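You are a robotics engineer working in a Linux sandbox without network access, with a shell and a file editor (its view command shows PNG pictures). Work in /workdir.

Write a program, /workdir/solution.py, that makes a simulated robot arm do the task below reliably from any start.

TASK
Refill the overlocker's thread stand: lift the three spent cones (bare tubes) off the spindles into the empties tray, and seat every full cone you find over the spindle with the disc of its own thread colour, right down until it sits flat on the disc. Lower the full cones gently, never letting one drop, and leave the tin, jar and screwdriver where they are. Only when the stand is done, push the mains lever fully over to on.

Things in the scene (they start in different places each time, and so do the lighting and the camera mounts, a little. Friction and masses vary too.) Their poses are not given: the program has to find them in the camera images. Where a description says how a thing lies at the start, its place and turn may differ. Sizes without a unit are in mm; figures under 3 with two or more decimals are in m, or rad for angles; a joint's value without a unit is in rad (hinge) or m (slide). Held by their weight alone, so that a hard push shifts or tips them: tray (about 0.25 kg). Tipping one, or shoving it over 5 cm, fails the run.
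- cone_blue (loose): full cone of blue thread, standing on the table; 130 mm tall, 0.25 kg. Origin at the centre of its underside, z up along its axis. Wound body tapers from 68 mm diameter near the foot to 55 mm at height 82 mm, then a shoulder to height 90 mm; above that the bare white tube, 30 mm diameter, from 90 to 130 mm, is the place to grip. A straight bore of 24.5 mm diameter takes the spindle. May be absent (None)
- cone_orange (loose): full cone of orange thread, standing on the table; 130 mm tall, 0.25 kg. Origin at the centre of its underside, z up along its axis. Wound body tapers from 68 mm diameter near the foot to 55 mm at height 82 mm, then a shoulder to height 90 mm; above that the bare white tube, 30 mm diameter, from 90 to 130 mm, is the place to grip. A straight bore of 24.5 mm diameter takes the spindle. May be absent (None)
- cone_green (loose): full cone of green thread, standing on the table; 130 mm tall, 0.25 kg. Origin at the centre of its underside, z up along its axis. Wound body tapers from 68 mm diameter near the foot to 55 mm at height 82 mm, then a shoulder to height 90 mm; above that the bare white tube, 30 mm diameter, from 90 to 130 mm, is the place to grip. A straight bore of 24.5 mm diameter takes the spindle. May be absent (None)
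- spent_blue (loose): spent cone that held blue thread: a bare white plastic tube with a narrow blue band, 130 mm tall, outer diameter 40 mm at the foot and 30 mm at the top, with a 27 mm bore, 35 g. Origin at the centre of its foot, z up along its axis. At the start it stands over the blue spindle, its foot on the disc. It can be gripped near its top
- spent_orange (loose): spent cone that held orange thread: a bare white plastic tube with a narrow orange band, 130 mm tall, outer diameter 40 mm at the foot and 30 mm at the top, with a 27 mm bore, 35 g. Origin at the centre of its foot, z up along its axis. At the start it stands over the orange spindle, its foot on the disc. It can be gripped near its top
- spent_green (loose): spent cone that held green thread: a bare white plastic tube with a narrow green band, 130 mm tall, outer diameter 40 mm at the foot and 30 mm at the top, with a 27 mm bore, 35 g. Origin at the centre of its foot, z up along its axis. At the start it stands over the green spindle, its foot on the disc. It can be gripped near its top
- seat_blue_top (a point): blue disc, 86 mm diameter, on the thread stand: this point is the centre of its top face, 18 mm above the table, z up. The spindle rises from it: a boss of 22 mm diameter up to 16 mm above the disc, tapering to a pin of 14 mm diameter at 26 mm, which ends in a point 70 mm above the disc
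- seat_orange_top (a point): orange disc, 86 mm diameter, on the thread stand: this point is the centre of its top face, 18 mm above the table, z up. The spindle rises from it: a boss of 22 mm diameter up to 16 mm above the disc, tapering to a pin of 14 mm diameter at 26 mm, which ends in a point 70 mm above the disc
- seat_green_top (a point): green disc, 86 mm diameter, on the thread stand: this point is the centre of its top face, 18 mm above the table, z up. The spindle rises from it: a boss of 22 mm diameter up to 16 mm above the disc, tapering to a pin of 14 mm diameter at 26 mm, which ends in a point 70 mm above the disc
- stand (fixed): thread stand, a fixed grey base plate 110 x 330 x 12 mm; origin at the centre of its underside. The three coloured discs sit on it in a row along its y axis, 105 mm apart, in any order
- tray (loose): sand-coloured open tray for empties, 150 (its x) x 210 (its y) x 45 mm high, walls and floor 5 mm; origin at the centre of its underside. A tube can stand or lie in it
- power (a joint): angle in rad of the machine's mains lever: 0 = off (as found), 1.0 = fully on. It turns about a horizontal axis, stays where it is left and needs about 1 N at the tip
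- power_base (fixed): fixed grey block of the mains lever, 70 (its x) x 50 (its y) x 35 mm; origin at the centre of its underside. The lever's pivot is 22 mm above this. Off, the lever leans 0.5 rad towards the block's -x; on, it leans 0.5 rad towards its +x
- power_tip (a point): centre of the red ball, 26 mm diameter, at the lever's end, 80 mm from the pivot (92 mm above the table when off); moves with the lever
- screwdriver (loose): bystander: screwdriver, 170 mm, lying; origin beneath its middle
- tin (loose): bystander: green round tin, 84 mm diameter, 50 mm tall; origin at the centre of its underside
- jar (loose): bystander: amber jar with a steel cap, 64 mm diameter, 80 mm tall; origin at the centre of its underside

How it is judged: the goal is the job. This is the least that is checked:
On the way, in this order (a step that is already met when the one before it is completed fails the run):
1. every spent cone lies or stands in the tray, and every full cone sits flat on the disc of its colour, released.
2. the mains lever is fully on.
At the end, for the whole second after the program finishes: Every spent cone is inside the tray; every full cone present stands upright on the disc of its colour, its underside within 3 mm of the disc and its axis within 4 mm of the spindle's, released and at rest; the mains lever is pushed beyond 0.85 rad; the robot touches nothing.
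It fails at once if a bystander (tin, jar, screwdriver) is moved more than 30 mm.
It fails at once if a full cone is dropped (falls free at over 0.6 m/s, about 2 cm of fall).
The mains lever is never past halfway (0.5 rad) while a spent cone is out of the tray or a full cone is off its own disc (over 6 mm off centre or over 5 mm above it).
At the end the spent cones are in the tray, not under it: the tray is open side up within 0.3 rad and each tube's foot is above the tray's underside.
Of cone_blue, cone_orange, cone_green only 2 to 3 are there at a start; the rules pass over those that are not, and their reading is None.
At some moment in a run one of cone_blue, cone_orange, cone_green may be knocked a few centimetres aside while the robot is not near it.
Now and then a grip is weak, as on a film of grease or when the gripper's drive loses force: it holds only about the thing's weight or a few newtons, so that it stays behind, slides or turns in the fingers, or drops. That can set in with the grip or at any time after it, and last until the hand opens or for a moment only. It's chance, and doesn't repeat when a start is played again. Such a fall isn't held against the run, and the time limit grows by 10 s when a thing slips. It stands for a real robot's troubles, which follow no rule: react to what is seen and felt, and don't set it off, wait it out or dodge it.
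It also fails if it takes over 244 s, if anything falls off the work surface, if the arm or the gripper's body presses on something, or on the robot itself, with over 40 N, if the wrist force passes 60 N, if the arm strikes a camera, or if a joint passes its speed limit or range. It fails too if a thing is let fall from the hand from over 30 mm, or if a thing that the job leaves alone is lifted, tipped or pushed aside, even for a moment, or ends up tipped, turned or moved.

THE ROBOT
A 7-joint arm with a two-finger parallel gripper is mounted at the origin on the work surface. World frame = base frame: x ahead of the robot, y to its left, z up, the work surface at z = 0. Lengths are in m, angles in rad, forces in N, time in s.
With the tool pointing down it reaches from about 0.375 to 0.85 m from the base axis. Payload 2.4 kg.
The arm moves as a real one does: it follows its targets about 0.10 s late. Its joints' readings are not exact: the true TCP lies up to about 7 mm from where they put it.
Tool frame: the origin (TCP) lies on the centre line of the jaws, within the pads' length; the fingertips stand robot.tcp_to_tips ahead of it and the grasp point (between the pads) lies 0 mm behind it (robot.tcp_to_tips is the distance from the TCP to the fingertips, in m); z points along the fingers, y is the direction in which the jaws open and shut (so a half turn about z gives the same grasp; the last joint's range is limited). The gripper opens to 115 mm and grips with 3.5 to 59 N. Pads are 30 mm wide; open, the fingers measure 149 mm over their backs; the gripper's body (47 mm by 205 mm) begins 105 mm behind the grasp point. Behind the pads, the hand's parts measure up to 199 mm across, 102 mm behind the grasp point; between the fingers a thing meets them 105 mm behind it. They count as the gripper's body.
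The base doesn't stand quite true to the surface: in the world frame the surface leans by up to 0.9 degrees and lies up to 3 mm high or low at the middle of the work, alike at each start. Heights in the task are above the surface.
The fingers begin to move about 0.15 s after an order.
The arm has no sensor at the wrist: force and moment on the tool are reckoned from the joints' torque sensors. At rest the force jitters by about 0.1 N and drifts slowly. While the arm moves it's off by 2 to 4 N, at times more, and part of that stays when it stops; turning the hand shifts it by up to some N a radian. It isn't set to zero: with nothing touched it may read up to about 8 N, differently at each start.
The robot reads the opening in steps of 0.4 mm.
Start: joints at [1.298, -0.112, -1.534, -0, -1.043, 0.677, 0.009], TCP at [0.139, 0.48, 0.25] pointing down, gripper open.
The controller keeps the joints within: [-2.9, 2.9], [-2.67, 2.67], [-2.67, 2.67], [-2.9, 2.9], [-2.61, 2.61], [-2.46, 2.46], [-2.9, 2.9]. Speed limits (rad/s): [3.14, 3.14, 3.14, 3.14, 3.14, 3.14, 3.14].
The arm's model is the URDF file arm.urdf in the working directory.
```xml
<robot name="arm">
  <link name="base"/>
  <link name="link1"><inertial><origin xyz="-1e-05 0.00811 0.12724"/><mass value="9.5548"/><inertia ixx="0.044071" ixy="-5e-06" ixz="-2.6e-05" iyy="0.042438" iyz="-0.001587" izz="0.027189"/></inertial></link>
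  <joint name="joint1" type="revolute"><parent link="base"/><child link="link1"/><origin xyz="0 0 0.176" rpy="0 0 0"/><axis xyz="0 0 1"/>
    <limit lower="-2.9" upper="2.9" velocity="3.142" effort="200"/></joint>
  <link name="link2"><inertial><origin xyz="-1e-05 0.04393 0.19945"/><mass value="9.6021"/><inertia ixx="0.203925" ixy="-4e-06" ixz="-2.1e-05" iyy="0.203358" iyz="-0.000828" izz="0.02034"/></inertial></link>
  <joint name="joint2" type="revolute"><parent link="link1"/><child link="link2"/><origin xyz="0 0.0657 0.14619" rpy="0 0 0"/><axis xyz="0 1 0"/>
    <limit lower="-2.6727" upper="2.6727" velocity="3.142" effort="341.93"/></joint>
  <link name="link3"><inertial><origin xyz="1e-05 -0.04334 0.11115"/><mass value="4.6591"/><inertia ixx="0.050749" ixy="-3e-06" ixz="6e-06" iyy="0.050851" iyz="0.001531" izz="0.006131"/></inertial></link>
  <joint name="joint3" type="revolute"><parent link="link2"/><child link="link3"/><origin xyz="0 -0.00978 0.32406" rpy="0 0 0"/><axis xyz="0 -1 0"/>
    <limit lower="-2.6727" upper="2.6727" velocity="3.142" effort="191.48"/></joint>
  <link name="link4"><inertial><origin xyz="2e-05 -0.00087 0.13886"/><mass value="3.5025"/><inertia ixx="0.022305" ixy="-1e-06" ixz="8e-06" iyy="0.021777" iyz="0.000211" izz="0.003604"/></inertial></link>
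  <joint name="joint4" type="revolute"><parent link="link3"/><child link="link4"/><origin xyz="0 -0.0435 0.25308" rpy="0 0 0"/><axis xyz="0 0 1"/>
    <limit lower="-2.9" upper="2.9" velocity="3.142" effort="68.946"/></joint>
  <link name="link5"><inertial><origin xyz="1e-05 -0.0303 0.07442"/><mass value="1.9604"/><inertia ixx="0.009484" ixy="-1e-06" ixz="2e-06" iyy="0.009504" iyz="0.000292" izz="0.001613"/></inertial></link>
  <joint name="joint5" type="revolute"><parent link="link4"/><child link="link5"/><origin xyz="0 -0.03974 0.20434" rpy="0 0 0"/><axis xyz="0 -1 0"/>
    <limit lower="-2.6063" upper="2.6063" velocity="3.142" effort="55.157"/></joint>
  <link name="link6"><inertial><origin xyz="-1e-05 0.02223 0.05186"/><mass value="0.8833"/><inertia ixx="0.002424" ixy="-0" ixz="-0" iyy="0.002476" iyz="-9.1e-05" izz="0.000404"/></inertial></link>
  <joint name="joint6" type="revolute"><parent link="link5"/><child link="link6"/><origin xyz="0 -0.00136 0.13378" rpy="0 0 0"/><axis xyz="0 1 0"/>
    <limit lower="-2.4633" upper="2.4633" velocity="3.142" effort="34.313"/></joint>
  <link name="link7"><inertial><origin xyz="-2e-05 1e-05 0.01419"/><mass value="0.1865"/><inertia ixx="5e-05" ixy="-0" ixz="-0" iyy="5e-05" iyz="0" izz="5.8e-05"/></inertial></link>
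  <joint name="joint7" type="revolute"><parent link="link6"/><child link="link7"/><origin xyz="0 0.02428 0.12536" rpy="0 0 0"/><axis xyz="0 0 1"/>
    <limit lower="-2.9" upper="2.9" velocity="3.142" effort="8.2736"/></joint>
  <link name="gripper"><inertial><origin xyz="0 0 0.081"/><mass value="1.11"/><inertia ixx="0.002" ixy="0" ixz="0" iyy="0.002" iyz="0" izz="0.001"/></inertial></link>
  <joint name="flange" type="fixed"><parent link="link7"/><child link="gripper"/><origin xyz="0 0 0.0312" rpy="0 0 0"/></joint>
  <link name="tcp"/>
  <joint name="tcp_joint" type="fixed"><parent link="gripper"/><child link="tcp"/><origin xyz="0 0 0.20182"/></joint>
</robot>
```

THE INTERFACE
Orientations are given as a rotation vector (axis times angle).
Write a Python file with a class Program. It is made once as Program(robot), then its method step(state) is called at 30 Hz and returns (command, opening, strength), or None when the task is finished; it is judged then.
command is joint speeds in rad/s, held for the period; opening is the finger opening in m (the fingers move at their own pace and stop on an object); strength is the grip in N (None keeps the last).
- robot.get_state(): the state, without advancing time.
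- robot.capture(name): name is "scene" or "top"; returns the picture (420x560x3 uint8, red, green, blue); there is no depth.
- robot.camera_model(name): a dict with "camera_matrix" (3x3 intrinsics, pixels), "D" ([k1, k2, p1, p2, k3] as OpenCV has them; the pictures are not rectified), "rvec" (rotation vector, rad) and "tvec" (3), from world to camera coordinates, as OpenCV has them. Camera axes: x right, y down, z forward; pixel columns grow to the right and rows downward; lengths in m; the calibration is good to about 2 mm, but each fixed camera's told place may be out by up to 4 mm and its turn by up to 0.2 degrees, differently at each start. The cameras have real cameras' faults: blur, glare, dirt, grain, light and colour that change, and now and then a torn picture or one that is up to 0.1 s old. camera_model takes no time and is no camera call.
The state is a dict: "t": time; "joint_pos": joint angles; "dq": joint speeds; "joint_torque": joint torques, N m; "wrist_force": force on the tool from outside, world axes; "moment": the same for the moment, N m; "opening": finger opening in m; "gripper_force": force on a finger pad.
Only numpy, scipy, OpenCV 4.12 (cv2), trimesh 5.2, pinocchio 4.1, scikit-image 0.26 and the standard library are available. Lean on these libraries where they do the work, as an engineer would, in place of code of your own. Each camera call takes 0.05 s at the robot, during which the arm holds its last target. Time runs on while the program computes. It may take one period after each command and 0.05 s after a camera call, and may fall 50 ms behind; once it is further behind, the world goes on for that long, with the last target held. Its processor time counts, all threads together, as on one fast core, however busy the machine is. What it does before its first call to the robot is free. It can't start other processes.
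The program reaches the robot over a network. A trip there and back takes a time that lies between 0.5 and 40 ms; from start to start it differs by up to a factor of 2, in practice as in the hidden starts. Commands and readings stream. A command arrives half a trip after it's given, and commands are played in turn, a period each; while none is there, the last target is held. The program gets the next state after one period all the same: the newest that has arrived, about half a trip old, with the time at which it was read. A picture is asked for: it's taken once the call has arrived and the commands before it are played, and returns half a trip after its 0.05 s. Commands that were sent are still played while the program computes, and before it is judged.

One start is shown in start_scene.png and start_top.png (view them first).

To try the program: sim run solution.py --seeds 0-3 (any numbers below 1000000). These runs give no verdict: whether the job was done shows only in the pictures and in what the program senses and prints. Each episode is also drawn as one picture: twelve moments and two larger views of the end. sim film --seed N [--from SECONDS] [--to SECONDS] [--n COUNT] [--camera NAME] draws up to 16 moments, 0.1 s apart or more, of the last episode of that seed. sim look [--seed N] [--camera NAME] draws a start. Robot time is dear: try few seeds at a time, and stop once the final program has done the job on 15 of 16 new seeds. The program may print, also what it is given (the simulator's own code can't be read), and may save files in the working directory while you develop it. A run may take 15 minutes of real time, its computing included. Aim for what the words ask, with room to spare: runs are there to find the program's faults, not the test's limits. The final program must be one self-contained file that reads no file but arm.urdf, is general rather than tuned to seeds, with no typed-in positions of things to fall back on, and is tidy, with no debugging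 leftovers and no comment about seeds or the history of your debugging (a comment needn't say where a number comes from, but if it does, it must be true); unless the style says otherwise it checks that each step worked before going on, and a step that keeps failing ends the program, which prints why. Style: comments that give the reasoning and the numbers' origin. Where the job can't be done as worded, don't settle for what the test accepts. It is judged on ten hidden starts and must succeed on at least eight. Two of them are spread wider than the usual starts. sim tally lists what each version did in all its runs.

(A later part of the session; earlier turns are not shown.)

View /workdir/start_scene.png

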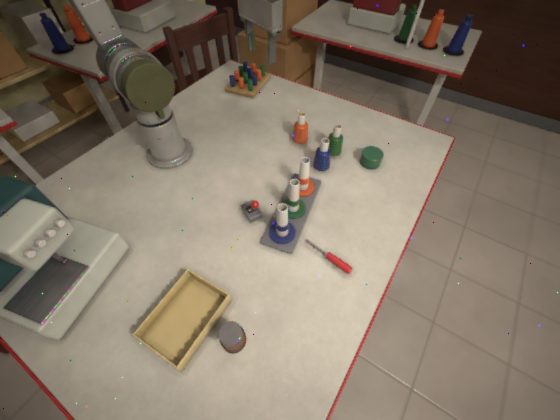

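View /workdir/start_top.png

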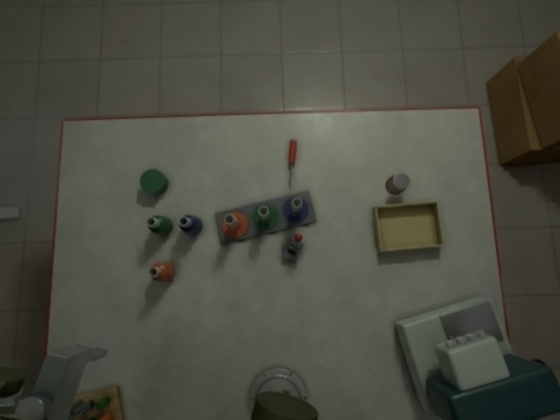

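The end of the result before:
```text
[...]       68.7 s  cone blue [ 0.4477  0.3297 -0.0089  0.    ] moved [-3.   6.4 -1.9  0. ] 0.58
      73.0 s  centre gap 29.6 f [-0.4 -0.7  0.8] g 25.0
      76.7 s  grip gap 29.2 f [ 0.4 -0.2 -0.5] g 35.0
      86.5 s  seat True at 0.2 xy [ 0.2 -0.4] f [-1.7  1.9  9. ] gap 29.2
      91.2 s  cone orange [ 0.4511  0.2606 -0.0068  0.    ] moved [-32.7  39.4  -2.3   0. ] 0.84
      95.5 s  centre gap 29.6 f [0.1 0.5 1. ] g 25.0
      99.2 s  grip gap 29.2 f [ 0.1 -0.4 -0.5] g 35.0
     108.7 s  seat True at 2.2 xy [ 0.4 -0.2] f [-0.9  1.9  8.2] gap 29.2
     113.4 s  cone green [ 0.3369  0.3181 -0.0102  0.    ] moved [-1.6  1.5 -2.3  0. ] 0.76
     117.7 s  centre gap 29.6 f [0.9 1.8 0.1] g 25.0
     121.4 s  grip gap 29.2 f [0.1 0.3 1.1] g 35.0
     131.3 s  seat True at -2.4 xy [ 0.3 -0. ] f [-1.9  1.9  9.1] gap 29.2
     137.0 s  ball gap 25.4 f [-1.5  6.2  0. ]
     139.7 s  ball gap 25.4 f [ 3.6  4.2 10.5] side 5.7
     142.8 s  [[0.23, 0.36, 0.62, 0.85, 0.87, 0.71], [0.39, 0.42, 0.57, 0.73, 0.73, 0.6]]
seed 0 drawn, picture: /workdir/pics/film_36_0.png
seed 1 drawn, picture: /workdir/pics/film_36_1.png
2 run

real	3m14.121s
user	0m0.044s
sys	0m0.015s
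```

View /workdir/pics/film_36_1.png

```bash
cd /workdir; cat > dev/lg.py <<'E'
import pickle,sys,numpy as np
np.set_printoptions(precision=1,suppress=True,linewidth=170)
L=np.array(pickle.load(open(sys.argv[1],'rb')));a,b,k=map(float,sys.argv[2:5])
for r in L[(L[:,0]>=a)&(L[:,0]<=b)][::int(k)]: print('%.2f'%r[0],r[1:4]*1e3,'%.2f'%r[4],(r[6:9]-r[1:4])*1e3,r[9:12],'gap %.1f g %.1f/%.0f'%(r[12]*1e3,r[13],r[14]),r[15:18]*10)
E
python3 dev/lg.py data/log_-0.04037.pkl 12.5 17 2; python3 dev/lg.py data/log_-0.01921.pkl 76 88 5;python3 dev/lg.py data/log_-0.01921.pkl 135.5 140.5 4; sim film --seed 0 --from 15 --to 17.5 --n 6
```

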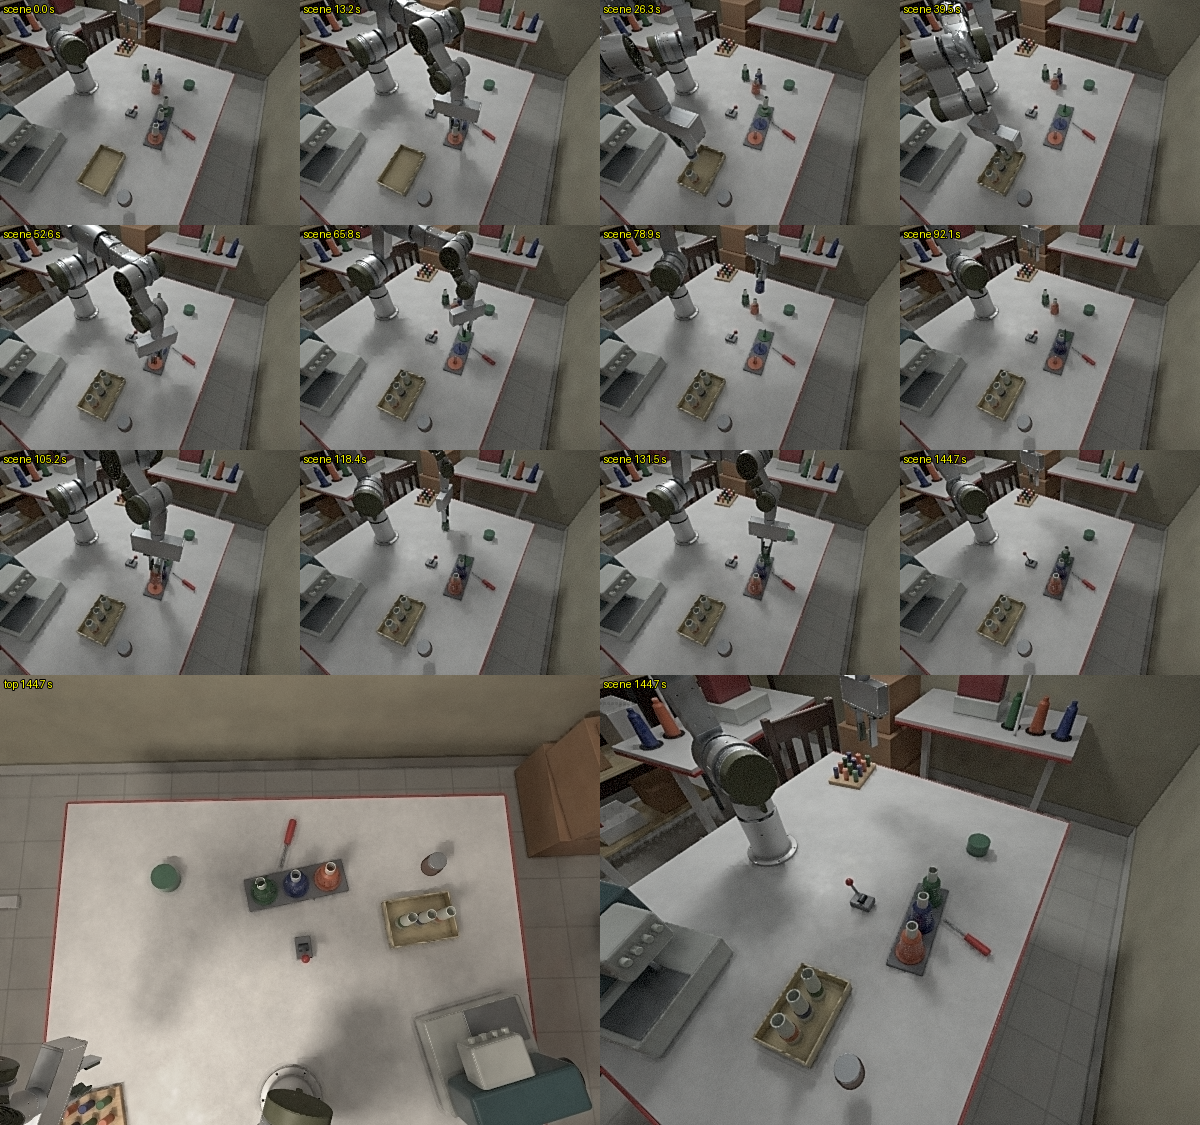

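```text
12.50 [ 556.  -186.6  125.4] -4.92 [-0.3 -0.1 -0.5] [ 0.4 -7.  -2.7] gap 62.0 g 0.0/12 [-12.6  -1.4   2.8]
12.57 [ 556.  -186.6  125.4] -4.92 [-0.9 -0.  -1. ] [-0.6 -6.8 -3.5] gap 62.0 g 0.0/12 [-12.4  -0.3   2.9]
12.63 [ 556.  -186.6  125.4] -4.92 [ 0.4 -0.4  0.4] [-0.2 -7.  -2.1] gap 61.2 g 0.0/12 [-12.7  -0.4   2.9]
12.70 [ 556.  -186.6  125.4] -4.92 [-0.2 -0.2 -0.3] [-0.2 -6.9 -2.8] gap 58.1 g 0.0/12 [-12.6  -0.5   2.9]
12.77 [ 556.  -186.6  125.4] -4.92 [-0.8 -0.1 -0.8] [-0.6 -6.4 -3.3] gap 54.6 g 0.0/12 [-11.6  -0.3   2.6]
12.83 [ 556.  -186.6  125.4] -4.92 [ 0.2 -0.4  0.2] [ 0.7 -7.1 -2. ] gap 50.7 g 0.0/12 [-12.5  -1.7   2.7]
12.90 [ 556.  -186.6  125.4] -4.92 [-0.3 -0.2 -0.3] [-0.1 -7.3 -2.6] gap 46.4 g 0.0/12 [-13.2  -0.6   3. ]
12.97 [ 556.  -186.6  125.4] -4.92 [-0.6 -0.  -0.7] [-0.2 -7.8 -2.7] gap 42.5 g 0.0/12 [-13.8  -0.7   3.2]
13.03 [ 556.  -186.6  125.4] -4.92 [ 0.1 -0.3  0. ] [ 0.4 -7.8 -2.1] gap 38.6 g 0.0/12 [-13.9  -1.4   3. ]
13.10 [ 556.  -186.6  125.4] -4.92 [-0.3 -0.2 -0.2] [ 0.  -7.4 -2.5] gap 34.7 g 0.0/12 [-13.2  -0.9   2.9]
13.17 [ 556.  -186.6  125.4] -4.92 [-0.6 -0.1 -0.6] [-0.5 -7.5 -2.9] gap 31.2 g 12.0/12 [-13.6  -0.2   3.1]
13.23 [ 556.  -186.6  125.4] -4.92 [-0.1 -0.3 -0.2] [ 0.1 -8.  -2.6] gap 31.2 g 12.0/12 [-14.2  -0.7   3.3]
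13.30 [ 556.  -186.6  125.4] -4.92 [-0.1 -0.3 -0.4] [-0.3 -8.4 -3.1] gap 31.2 g 12.0/12 [-14.9  -0.3   3.4]
13.37 [ 556.  -186.6  125.4] -4.92 [-0.4 -0.2 -0.6] [-1.2 -8.1 -2.9] gap 31.2 g 12.0/12 [-14.3   1.2   3.6]
13.43 [ 556.  -186.6  125.4] -4.92 [-0.  -0.3 -0.3] [-1.4 -7.7 -2.5] gap 31.2 g 12.0/12 [-13.8   1.6   3.4]
13.50 [ 556.  -186.6  125.4] -4.92 [-0.1 -0.3 -0.3] [-1.6 -7.4 -2.5] gap 31.2 g 12.0/12 [-13.2   2.1   3.5]
13.57 [ 556.  -186.6  125.4] -4.92 [-0.2 -0.2 -0.5] [-1.7 -7.3 -2.9] gap 31.2 g 12.0/12 [-13.    2.    3.4]
13.63 [ 556.  -186.6  125.6] -4.92 [-0.1 -0.3 -0.5] [-1.3 -7.9 -2.8] gap 31.2 g 12.0/12 [-14.1   1.4   3.5]
13.70 [ 556.  -186.6  127.2] -4.92 [-0.1 -0.3 -2.2] [-1.3 -8.  -3. ] gap 31.2 g 12.0/12 [-14.3   1.4   3.5]
13.77 [ 556.  -186.6  131. ] -4.92 [ 0.  -0.3 -5.8] [-1.3 -7.7 -3.9] gap 31.2 g 12.0/12 [-14.    0.8   3.3]
13.83 [ 556.  -186.6  137.6] -4.92 [  1.4  -0.7 -10.8] [-1.2 -7.8 -3.8] gap 31.2 g 12.0/12 [-13.6   3.    3.3]
13.90 [ 556.  -186.6  146.9] -4.92 [  1.1  -0.6 -16.9] [-1.5 -6.4 -4.1] gap 31.2 g 12.0/12 [-11.5   1.9   2.9]
13.97 [ 556.  -186.6  158.9] -4.92 [  0.   -0.2 -21.7] [-2.4 -6.8 -4. ] gap 31.2 g 12.0/12 [-12.1   3.2   3.2]
14.03 [ 556.  -186.6  173. ] -4.92 [  0.3  -0.3 -24.5] [-0.7 -6.4 -4.5] gap 31.2 g 12.0/12 [-11.9  -0.1   2.8]
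14.10 [ 556.  -186.6  188.7] -4.92 [  0.8  -0.5 -26.1] [-0.8 -7.6 -3.3] gap 31.2 g 12.0/12 [-13.6   0.4   3.2]
14.17 [ 556.  -186.6  205.2] -4.92 [  1.1  -0.6 -26.8] [-0.6 -7.8 -2.5] gap 31.2 g 12.0/12 [-13.9   0.4   3.3]
14.23 [ 556.  -186.6  221.7] -4.92 [  1.4  -0.8 -26.8] [-2.  -7.4 -2.8] gap 31.2 g 12.0/12 [-13.1   2.7   3.3]
14.30 [ 556.  -186.6  237.4] -4.92 [  1.6  -0.8 -25.7] [-1.2 -7.7 -3.3] gap 31.2 g 12.0/12 [-14.    1.2   3.3]
14.37 [ 556.  -186.6  251.5] -4.92 [  1.8  -0.9 -23.2] [-0.6 -7.3 -3. ] gap 31.2 g 12.0/12 [-13.2  -0.1   3. ]
14.43 [ 556.  -186.6  263.5] -4.92 [  2.   -1.  -19.6] [-0.5 -8.3 -3.2] gap 31.2 g 12.0/12 [-14.8  -0.1   3.5]
14.50 [ 556.  -186.6  272.8] -4.92 [  2.2  -1.  -15.1] [-0.9 -6.9 -1.8] gap 31.2 g 12.0/12 [-12.4   1.1   3. ]
14.57 [ 556.  -186.6  279.3] -4.92 [  2.2  -1.1 -10.2] [-1.5 -8.1 -2.8] gap 31.2 g 12.0/12 [-14.6   1.5   3.5]
14.63 [ 556.  -186.6  283.2] -4.92 [ 2.  -1.  -5.7] [-0.5 -7.9 -3.1] gap 31.2 g 12.0/12 [-14.1  -0.4   3.3]
14.70 [ 556.  -186.6  284.7] -4.92 [ 1.5 -0.8 -2.1] [-0.6 -7.1 -3.5] gap 31.2 g 12.0/12 [-12.9  -0.4   2.8]
14.77 [ 556.  -186.6  285. ] -4.92 [ 0.9 -0.6  0.3] [-0.5 -7.  -3.3] gap 31.2 g 12.0/12 [-12.8  -0.3   2.9]
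14.83 [ 555.9 -187.2  285. ] -4.92 [0.6 0.1 1. ] [-0.3 -7.6 -3.3] gap 31.2 g 12.0/12 [-13.7  -0.7   3. ]
14.90 [ 555.2 -191.1  285. ] -4.92 [0.7 4.3 0.7] [-0.2 -7.6 -3.7] gap 31.2 g 12.0/12 [-13.7  -0.8   3.1]
14.97 [ 553.6 -200.4  285. ] -4.91 [ 1.9 13.4  0.7] [ 0.2 -6.2 -3.8] gap 31.2 g 12.0/12 [-12.2  -1.    3.1]
15.03 [ 551. -216.  285.] -4.90 [ 3.5 24.5  1.8] [-0.2 -5.5 -2.5] gap 30.4 g 12.0/12 [-11.5  -0.    3.2]
15.10 [ 547.3 -237.7  285. ] -4.88 [ 4.8 35.1  2.6] [-1.1 -5.  -1.9] gap 21.8 g 0.0/12 [-10.3   1.1   3. ]
76.02 [447.7 329.7 102.1] -1.37 [0.5 0.1 0.2] [1.4 0.  0.7] gap 46.8 g 0.0/35 [-1.3 -0.2  1.2]
76.18 [447.7 329.7 102.1] -1.37 [0.5 0.1 0.2] [ 1.5 -0.1  0.7] gap 37.0 g 0.0/35 [-1.2  0.   1.2]
76.35 [447.7 329.7 102.1] -1.37 [0.6 0.1 0.2] [ 1.7 -0.2  0.5] gap 29.2 g 35.0/35 [-0.9 -0.2  1.5]
76.52 [447.7 329.7 102.1] -1.37 [0.6 0.1 0.3] [ 1.8 -0.2  0.3] gap 29.2 g 35.0/35 [-1.  -0.5  1.5]
76.68 [447.7 329.7 102.1] -1.37 [0.6 0.1 0.3] [ 2.  -0.4  0.4] gap 29.2 g 35.0/35 [-1.  -0.4  1.5]
76.85 [447.7 329.7 104.4] -1.37 [ 0.6  0.1 -2. ] [ 2.  -0.3  0.3] gap 29.2 g 35.0/35 [-1.  -0.4  1.4]
77.02 [447.7 329.7 122.5] -1.37 [ -1.2  -1.  -19.9] [ 2.5  1.3 -3.9] gap 29.2 g 35.0/35 [ 0.9 -2.3  1. ]
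77.18 [447.7 329.7 160.2] -1.37 [ -3.4  -2.4 -34.5] [ 1.1  0.2 -5.4] gap 29.2 g 35.0/35 [0.4 0.  1. ]
77.35 [447.7 329.7 208.2] -1.37 [  0.5   0.5 -35.3] [ 1.1  0.4 -3.3] gap 29.2 g 35.0/35 [-0.3 -0.2  0.9]
77.52 [447.7 329.7 251.6] -1.37 [  0.7   0.6 -30.1] [ 0.8 -0.9 -3.3] gap 29.2 g 35.0/35 [-0.4 -0.   0.8]
77.68 [447.7 329.7 278. ] -1.37 [  1.3   1.  -15.8] [ 0.6 -0.8 -3.1] gap 29.2 g 35.0/35 [0.2 0.1 0.6]
77.85 [447.7 329.7 285. ] -1.37 [ 1.1  0.8 -2. ] [ 1.2  0.1 -4.8] gap 29.2 g 35.0/35 [ 1.9 -0.2  1. ]
78.02 [447.8 329.5 285. ] -1.37 [-0.1  0.3  0.6] [ 0.9 -0.3 -5.5] gap 29.2 g 35.0/35 [ 1.3 -0.   0.8]
78.18 [449.  327.4 285. ] -1.39 [-1.4  2.3  0.8] [ 1.1 -0.8 -4.6] gap 29.2 g 35.0/35 [1.  0.  1.2]
78.35 [452.2 321.7 285. ] -1.44 [-2.6  5.1  0.7] [ 0.4  0.  -4.5] gap 29.2 g 35.0/35 [1.  0.1 0.6]
78.52 [458.1 311.3 285. ] -1.53 [-3.8  8.8  0.6] [-0.2 -0.2 -3.6] gap 29.2 g 35.0/35 [-0.2  0.5  0.3]
78.68 [466.8 295.8 285. ] -1.67 [-5.5 12.8  1.2] [ 0.7 -0.3 -4.7] gap 29.2 g 35.0/35 [1.  0.  0.9]
78.85 [478.5 275.2 285. ] -1.85 [-8.  16.2  1.2] [ 0.7 -0.8 -3.6] gap 29.2 g 35.0/35 [-0.3  0.2  1.1]
79.02 [492.7 250.  285. ] -2.08 [-9.9 19.5  1.2] [ 0.1 -0.3 -4.3] gap 29.2 g 35.0/35 [0.5 0.  0.4]
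79.18 [509.2 221.  285. ] -2.33 [-12.2  21.7   1.2] [-1.1 -1.2 -4.2] gap 29.2 g 35.0/35 [ 0.1 -0.1  0.4]
79.35 [527.1 189.2 285. ] -2.62 [-15.1  22.8   0.8] [-1.2 -1.6 -4.3] gap 29.2 g 35.0/35 [-0.2 -0.3  1. ]
79.52 [545.9 156.  285. ] -2.91 [-15.9  23.9   0.7] [-3.1 -1.8 -4.1] gap 29.2 g 35.0/35 [-0.7  0.3  1.1]
79.68 [564.8 122.6 285. ] -3.21 [-16.   23.9   0.6] [-2.8 -0.9 -3.4] gap 29.2 g 35.0/35 [-0.6  0.8  0.9]
79.85 [583.   90.5 285. ] -3.49 [-15.5  23.    0.4] [-4.4 -0.1 -3.4] gap 29.2 g 35.0/35 [-0.4  1.3  1.3]
80.02 [599.8  60.8 285. ] -3.76 [-14.4  21.1   0.1] [-3.4 -1.  -3.6] gap 29.2 g 35.0/35 [-1.   0.8  2.3]
80.18 [614.5  34.7 285. ] -3.99 [-12.9  18.4  -0.1] [-4.2  0.6 -4.3] gap 29.2 g 35.0/35 [-1.2  0.7  2.5]
80.35 [626.7  13.2 285. ] -4.18 [-11.1  15.   -0.4] [-3.3  1.4 -4.4] gap 29.2 g 35.0/35 [-1.2  0.6  1.9]
80.52 [636.1  -3.4 285. ] -4.32 [-9.  11.3 -0.7] [-4.6  2.8 -4.4] gap 29.2 g 35.0/35 [-0.8  1.1  3.3]
80.68 [642.5 -14.7 285. ] -4.43 [-6.9  7.5 -0.9] [-5.9  1.5 -4.1] gap 29.2 g 35.0/35 [-0.8  1.5  4.8]
80.85 [646.2 -21.3 285. ] -4.48 [-4.9  4.  -1. ] [-4.9  2.8 -3.3] gap 29.2 g 35.0/35 [0.2 1.2 4.1]
81.02 [647.7 -24.  285. ] -4.51 [-2.6  1.4 -0.8] [-5.2  2.3 -4. ] gap 29.2 g 35.0/35 [-0.5  1.4  4.6]
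81.18 [648.  -24.4 285. ] -4.51 [-0.7  0.3 -0.1] [-4.7  1.2 -3.6] gap 29.2 g 35.0/35 [-0.4  1.4  4. ]
81.35 [648.  -24.4 274.7] -4.51 [-0.1  0.2 10.4] [-4.8  1.1 -3.4] gap 29.2 g 35.0/35 [-0.1  1.6  3.8]
81.52 [648.  -24.4 239. ] -4.51 [ 3.8  0.  31.8] [-3.6  2.5 -0.2] gap 29.2 g 35.0/35 [ 0.9 -1.   4.2]
81.68 [648.  -24.4 211.5] -4.51 [-0.6  0.3 19.1] [-5.2  2.6 -3.7] gap 29.2 g 35.0/35 [0.7 1.6 4.3]
81.85 [648.  -24.4 208.8] -4.51 [-1.8  0.4  0. ] [-4.8  2.2 -5.4] gap 29.2 g 35.0/35 [0.1 2.2 3.7]
82.02 [648.  -24.4 208.8] -4.51 [1.6 0.1 1.2] [-3.7  1.4 -3.7] gap 29.2 g 35.0/35 [-1.1  0.1  3.8]
82.18 [647.7 -24.6 208.8] -4.51 [1.7 0.3 1. ] [-3.8  1.9 -3.1] gap 29.2 g 35.0/35 [-0.1  0.5  3.7]
82.35 [647.5 -24.7 208.8] -4.51 [ 1.4 -0.1 -0.2] [-5.1  2.  -4.2] gap 29.2 g 35.0/35 [-0.3  1.9  4.1]
82.52 [647.5 -24.7 208.8] -4.51 [ 1.1 -0.1 -0.2] [-4.6  2.  -4.2] gap 29.2 g 35.0/35 [-0.5  1.8  3.8]
82.68 [647.5 -24.7 204.1] -4.51 [ 0.7 -0.1  3.8] [-4.7  2.1 -3.1] gap 29.2 g 35.0/35 [-0.   1.7  4. ]
82.85 [647.5 -24.7 198.3] -4.51 [-0.3 -0.   4.4] [-4.4  2.4 -3.1] gap 29.2 g 35.0/35 [0.7 1.7 3.6]
83.02 [647.5 -24.7 192.4] -4.51 [-0.6 -0.3  5.8] [-3.8  2.1 -4.2] gap 29.2 g 35.0/35 [-0.7  1.3  3.3]
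83.18 [647.5 -24.7 186.6] -4.51 [-0.3 -0.3  5.4] [-3.3  2.3 -4.5] gap 29.2 g 35.0/35 [-0.7  1.   2.9]
83.35 [647.5 -24.7 180.8] -4.51 [-0.2 -0.3  4.5] [-3.9  1.9 -4.6] gap 29.2 g 35.0/35 [-0.9  1.4  3.3]
83.52 [647.5 -24.7 174.9] -4.51 [ 0.1 -0.3  4.4] [-4.8  2.2 -5.3] gap 29.2 g 35.0/35 [-1.3  1.7  4.1]
83.68 [647.5 -24.7 169.1] -4.51 [ 0.1 -0.2  4.3] [-4.7  1.8 -4.7] gap 29.2 g 35.0/35 [-0.9  1.5  3.9]
83.85 [647.5 -24.7 163.3] -4.51 [ 0.2 -0.3  4.3] [-4.5  2.6 -4.4] gap 29.2 g 35.0/35 [-0.4  1.4  3.9]
84.02 [647.5 -24.7 157.4] -4.51 [ 0.2 -0.3  4.3] [-4.3  1.7 -3.2] gap 29.2 g 35.0/35 [0.2 1.4 3.7]
84.18 [647.5 -24.7 151.6] -4.51 [ 0.2 -0.3  4.3] [-4.7  2.1 -4.2] gap 29.2 g 35.0/35 [-0.6  1.5  4.1]
84.35 [647.5 -24.7 151.6] -4.51 [-0.4 -0.3 -0.6] [-4.7  2.5 -4.4] gap 29.2 g 35.0/35 [-0.1  1.7  3.7]
84.52 [647.5 -24.7 149.6] -4.51 [ 0.6 -0.3  2. ] [-4.3  2.  -4.2] gap 29.2 g 35.0/35 [-0.8  1.1  3.8]
84.68 [647.5 -24.7 147.1] -4.51 [ 0.5 -0.3  2.4] [-4.6  2.6 -4.1] gap 29.2 g 35.0/35 [-0.3  1.4  4.1]
84.85 [647.5 -24.7 144.6] -4.51 [ 0.2 -0.3  1.9] [-4.9  2.4 -3.9] gap 29.2 g 35.0/35 [-0.1  1.6  4.1]
85.02 [647.5 -24.7 142.1] -4.51 [ 0.2 -0.3  2. ] [-4.1  2.5 -3.6] gap 29.2 g 35.0/35 [0.  1.4 3.6]
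85.18 [647.5 -24.7 139.6] -4.51 [ 0.2 -0.3  1.9] [-4.2  2.8 -3.9] gap 29.2 g 35.0/35 [-0.2  1.4  3.5]
85.35 [647.5 -24.7 137.1] -4.51 [ 0.2 -0.3  1.9] [-4.6  3.  -3. ] gap 29.2 g 35.0/35 [0.6 1.4 3.9]
85.52 [647.5 -24.7 134.6] -4.51 [ 0.2 -0.3  1.9] [-4.5  2.1 -3.5] gap 29.2 g 35.0/35 [0.2 1.4 3.7]
85.68 [647.5 -24.7 132.1] -4.51 [ 0.2 -0.3  1.9] [-4.8  2.5 -4.2] gap 29.2 g 35.0/35 [-0.5  1.6  4.1]
85.85 [647.5 -24.7 129.6] -4.51 [ 0.2 -0.3  1.9] [-5.4  2.4 -3.8] gap 29.2 g 35.0/35 [-0.2  1.6  4.5]
86.02 [647.5 -24.7 127.1] -4.51 [ 0.2 -0.3  1.9] [-5.2  2.4 -3.5] gap 29.2 g 35.0/35 [0.1 1.7 4.5]
86.18 [647.5 -24.7 124.6] -4.51 [ 0.2 -0.3  1.9] [-5.2  2.7 -3.6] gap 29.2 g 35.0/35 [0.1 1.6 4.5]
86.35 [647.5 -24.7 122.1] -4.51 [ 0.2 -0.3  2. ] [-5.1  3.1  1.6] gap 29.2 g 35.0/35 [1.8 1.8 4.1]
86.52 [647.5 -24.7 120.6] -4.51 [ 0.9 -0.1  3.2] [-7.2  3.7  8. ] gap 29.2 g 35.0/35 [1.8 8.3 4.4]
86.68 [647.5 -24.7 120.6] -4.51 [ 2.2 -0.3  2.5] [-3.9  2.4  0.2] gap 30.8 g 0.0/35 [0.5 0.1 4.5]
86.85 [647.5 -24.7 120.6] -4.51 [ 1.  -0.2 -0.1] [-4.3  2.2 -1.1] gap 38.6 g 0.0/35 [-0.2  1.4  3.7]
87.02 [647.5 -24.7 120.6] -4.51 [ 0.8 -0.2 -0.2] [-4.8  2.  -1.3] gap 46.8 g 0.0/35 [-0.3  1.7  4.1]
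87.18 [647.5 -24.7 120.6] -4.51 [ 0.9 -0.3 -0.1] [-4.9  1.6 -0.9] gap 54.2 g 0.0/35 [-0.3  1.5  4.1]
87.35 [647.5 -24.7 120.6] -4.51 [ 1.  -0.3 -0. ] [-5.3  1.4 -0.4] gap 55.0 g 0.0/35 [-0.1  1.7  4.4]
87.52 [647.5 -24.7 132.7] -4.51 [  1.   -0.4 -12.1] [-5.   1.6 -0.3] gap 55.0 g 0.0/35 [0.1 1.5 4.2]
87.68 [647.5 -24.7 174.5] -4.51 [ -6.3  -0.1 -42.2] [-6.6  2.5 -5.1] gap 55.0 g 0.0/35 [-0.8  3.1  4.2]
87.85 [647.5 -24.7 206.8] -4.51 [  2.3  -0.5 -21.8] [-4.7  3.3  0.3] gap 55.0 g 0.0/35 [-0.3  1.2  4.3]
135.53 [483.  -40.7  83.9] -2.98 [-0.6 -0.1  4.9] [-3.1 -2.  -0.3] gap 55.0 g 0.0/35 [-0.8  1.7  1.9]
135.66 [483.  -40.7  83.2] -2.98 [-0.  -0.1  0.6] [-2.4 -1.4 -0. ] gap 55.0 g 0.0/35 [-0.6  1.5  1.2]
135.79 [483.  -40.7  83.2] -2.98 [ 0.9 -0.2  0.7] [-2.3 -1.8 -0.3] gap 55.0 g 0.0/35 [-0.8  0.7  1.5]
135.93 [483.  -40.7  83.2] -2.98 [ 0.8 -0.2  0.6] [-2.6 -1.6 -1.2] gap 55.0 g 0.0/6 [-0.8  0.2  1.5]
136.06 [483.  -40.7  83.2] -2.98 [ 0.7 -0.2  0.5] [-2.5 -1.5 -1.3] gap 55.0 g 0.0/6 [-0.7  0.2  1.4]
136.19 [483.  -40.7  83.2] -2.98 [ 0.4 -0.1  0.2] [-2.6 -1.4 -1.2] gap 49.9 g 0.0/6 [-0.8  0.3  1.3]
136.32 [483.  -40.7  83.2] -2.98 [ 0.4 -0.2  0.3] [-2.5 -1.6 -1. ] gap 42.1 g 0.0/6 [-0.7  0.4  1.4]
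136.46 [483.  -40.7  83.2] -2.98 [ 0.4 -0.2  0.3] [-2.5 -1.4 -1.1] gap 33.9 g 0.0/6 [-0.7  0.4  1.3]
136.59 [483.  -40.7  83.2] -2.98 [0.2 0.7 0.2] [-3.4  2.4 -0.6] gap 26.1 g 2.7/6 [10.3  0.7  1.4]
136.72 [483.  -40.7  83.2] -2.98 [0.2 1.  0.2] [-4.3  3.2 -1.4] gap 25.4 g 6.0/6 [8.3 1.  0.9]
136.86 [483.  -40.7  83.2] -2.98 [0.2 1.  0.2] [-4.3  3.9 -1.4] gap 25.4 g 6.0/6 [9.8 0.7 0.9]
136.99 [483.  -40.7  83.2] -2.98 [0.2 0.9 0.2] [-3.9  4.5 -0.8] gap 25.4 g 6.0/6 [11.7  0.9  0.9]
137.12 [479.5 -38.8  84.9] -2.98 [ 3.8 -1.  -1.5] [-3.8  4.9  1.3] gap 25.4 g 6.0/6 [12.5  0.6  0.7]
137.26 [474.8 -37.1  86.9] -2.98 [ 8.  -2.6 -3.2] [-0.3  4.   1.3] gap 25.4 g 6.0/6 [10.6 -5.9  1.1]
137.39 [470.2 -37.   88.6] -2.98 [ 7.7 -3.1 -2.5] [ 0.7 -1.1  3. ] gap 25.4 g 6.0/6 [ 1.8 -5.2  2.3]
137.53 [465.7 -37.8  90. ] -2.98 [ 6.  -3.  -1.6] [-0.4 -3.4  2.6] gap 25.4 g 6.0/6 [-6.5 -4.6  0.9]
137.66 [461.3 -39.5  91.2] -2.98 [ 5.1 -1.7 -1. ] [-1.2 -8.6  1.3] gap 25.4 g 6.0/6 [-15.4  -4.4   2.2]
137.79 [457.1 -43.3  92.1] -2.98 [ 4.8  1.5 -0.7] [-1.  -8.1  0.4] gap 25.4 g 6.0/6 [-15.2  -4.4   1.5]
137.93 [452.6 -44.9  92.7] -2.98 [ 4.3  2.3 -0.4] [-1.3  0.2  2.9] gap 25.4 g 6.0/6 [ 3.7 -2.5  1.6]
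138.06 [447.8 -45.3  93. ] -2.98 [ 3.9  2.  -0.3] [-1.8  1.7  2.8] gap 25.4 g 6.0/6 [ 7.7 -1.6  2. ]
138.19 [442.9 -45.2  93. ] -2.98 [ 3.8  1.2 -0. ] [-1.1  3.6  3. ] gap 25.4 g 6.0/6 [10.5 -0.5  1.3]
138.32 [437.9 -44.5  92.7] -2.98 [4.  0.  0.2] [-1.1  2.7  1.8] gap 25.4 g 6.0/6 [ 8.2 -0.6  1.1]
138.46 [433.1 -44.7  92.2] -2.98 [ 4.3 -0.2  0.4] [-0.9 -0.7 -0.1] gap 25.4 g 6.0/6 [ 2.  -1.9  1.8]
138.59 [428.5 -45.4  91.4] -2.98 [4.3 0.  0.7] [-1.3 -0.7 -1.3] gap 25.4 g 6.0/6 [ 1.3 -2.2  1.6]
138.72 [423.9 -46.2  90.2] -2.98 [4.2 0.2 1. ] [-2.2 -0.5 -1.7] gap 25.4 g 6.0/6 [ 2.3 -1.9  2. ]
138.86 [419.3 -46.9  88.8] -2.98 [4.2 0.4 1.3] [-2.4  0.2 -1.4] gap 25.4 g 6.0/6 [ 3.5 -1.3  1.9]
138.99 [414.9 -47.6  87.2] -2.98 [4.1 0.5 1.6] [-1.5  0.7 -0.2] gap 25.4 g 6.0/6 [ 5.  -0.8  1.7]
139.12 [410.5 -48.2  85.2] -2.98 [4.1 0.6 1.9] [-1.6 -0.2 -0.5] gap 25.4 g 6.0/6 [ 5.5 -0.8  2.6]
139.26 [406.3 -48.8  83. ] -2.98 [3.9 0.6 2.2] [-2.   1.1 -0.5] gap 25.4 g 6.0/6 [ 6.8 -0.8  2.2]
139.39 [402.1 -48.9  80.6] -2.98 [4.2 0.2 2.5] [-1.   1.8  5.5] gap 25.4 g 6.0/6 [ 7.6 -2.1  1.5]
139.53 [399.  -48.6  78.6] -2.98 [ 7.1 -0.1  4.3] [ 0.3  3.2 10.5] gap 25.4 g 6.0/6 [11.4 -6.   1.9]
139.66 [399.  -48.6  78.6] -2.98 [ 6.3 -0.2  3.3] [1.1 2.5 9.6] gap 25.4 g 6.0/6 [ 9.6 -8.7  1.9]
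139.79 [399.  -48.6  78.6] -2.98 [ 6.3 -0.2  3.3] [ 1.3  2.6 10.3] gap 25.4 g 6.0/6 [ 9.6 -8.3  1.7]
139.93 [399.  -48.6  78.6] -2.98 [ 3.1 -1.1  2. ] [-3.1 -2.8 -0.3] gap 27.7 g 0.0/6 [-2.1  0.9  1.5]
140.06 [399.  -48.6  78.6] -2.98 [ 0.1 -0.9  0.3] [-2.6 -2.   0.3] gap 39.8 g 0.0/6 [-1.   0.8  1.6]
140.19 [399.  -48.6  78.6] -2.98 [-0.6 -0.8 -0.2] [-2.8 -1.6 -1. ] gap 49.1 g 0.0/6 [-0.7  1.   1.4]
140.32 [399.  -48.6  78.6] -2.98 [-0.5 -0.8 -0. ] [-2.5 -1.7 -1.3] gap 49.9 g 0.0/6 [-0.8  0.6  1.4]
140.46 [399.  -48.6  81.3] -2.98 [-0.3 -0.8 -2.4] [-2.1 -2.1 -0.7] gap 49.9 g 0.0/6 [-1.   0.1  1.7]
picture: /workdir/pics/part_3_0.png
```

View /workdir/pics/part_3_0.png

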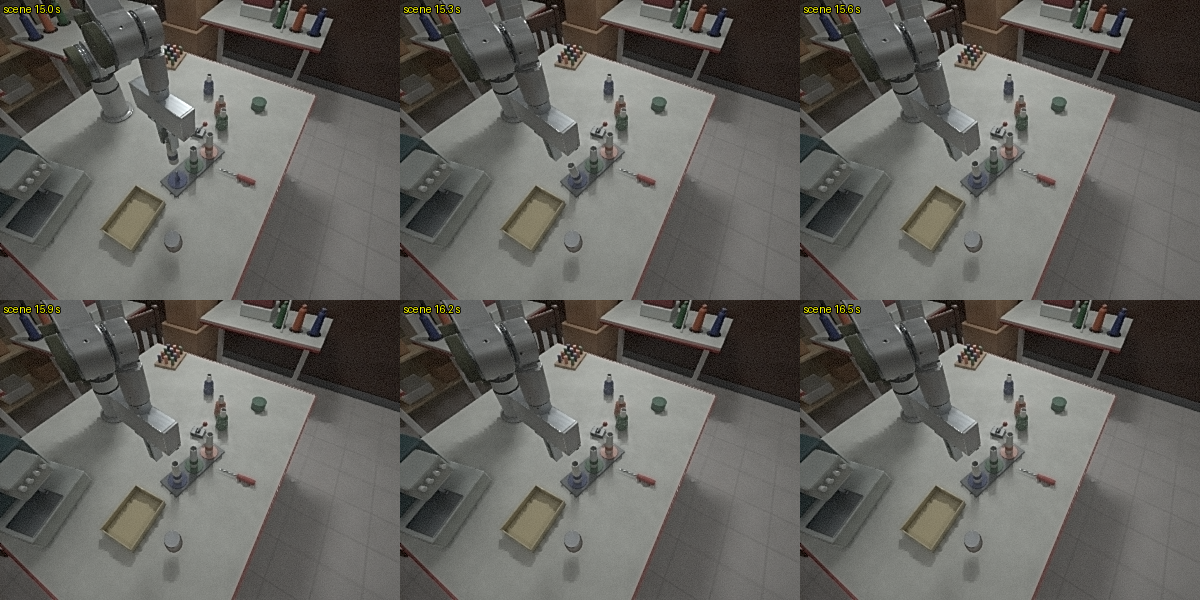

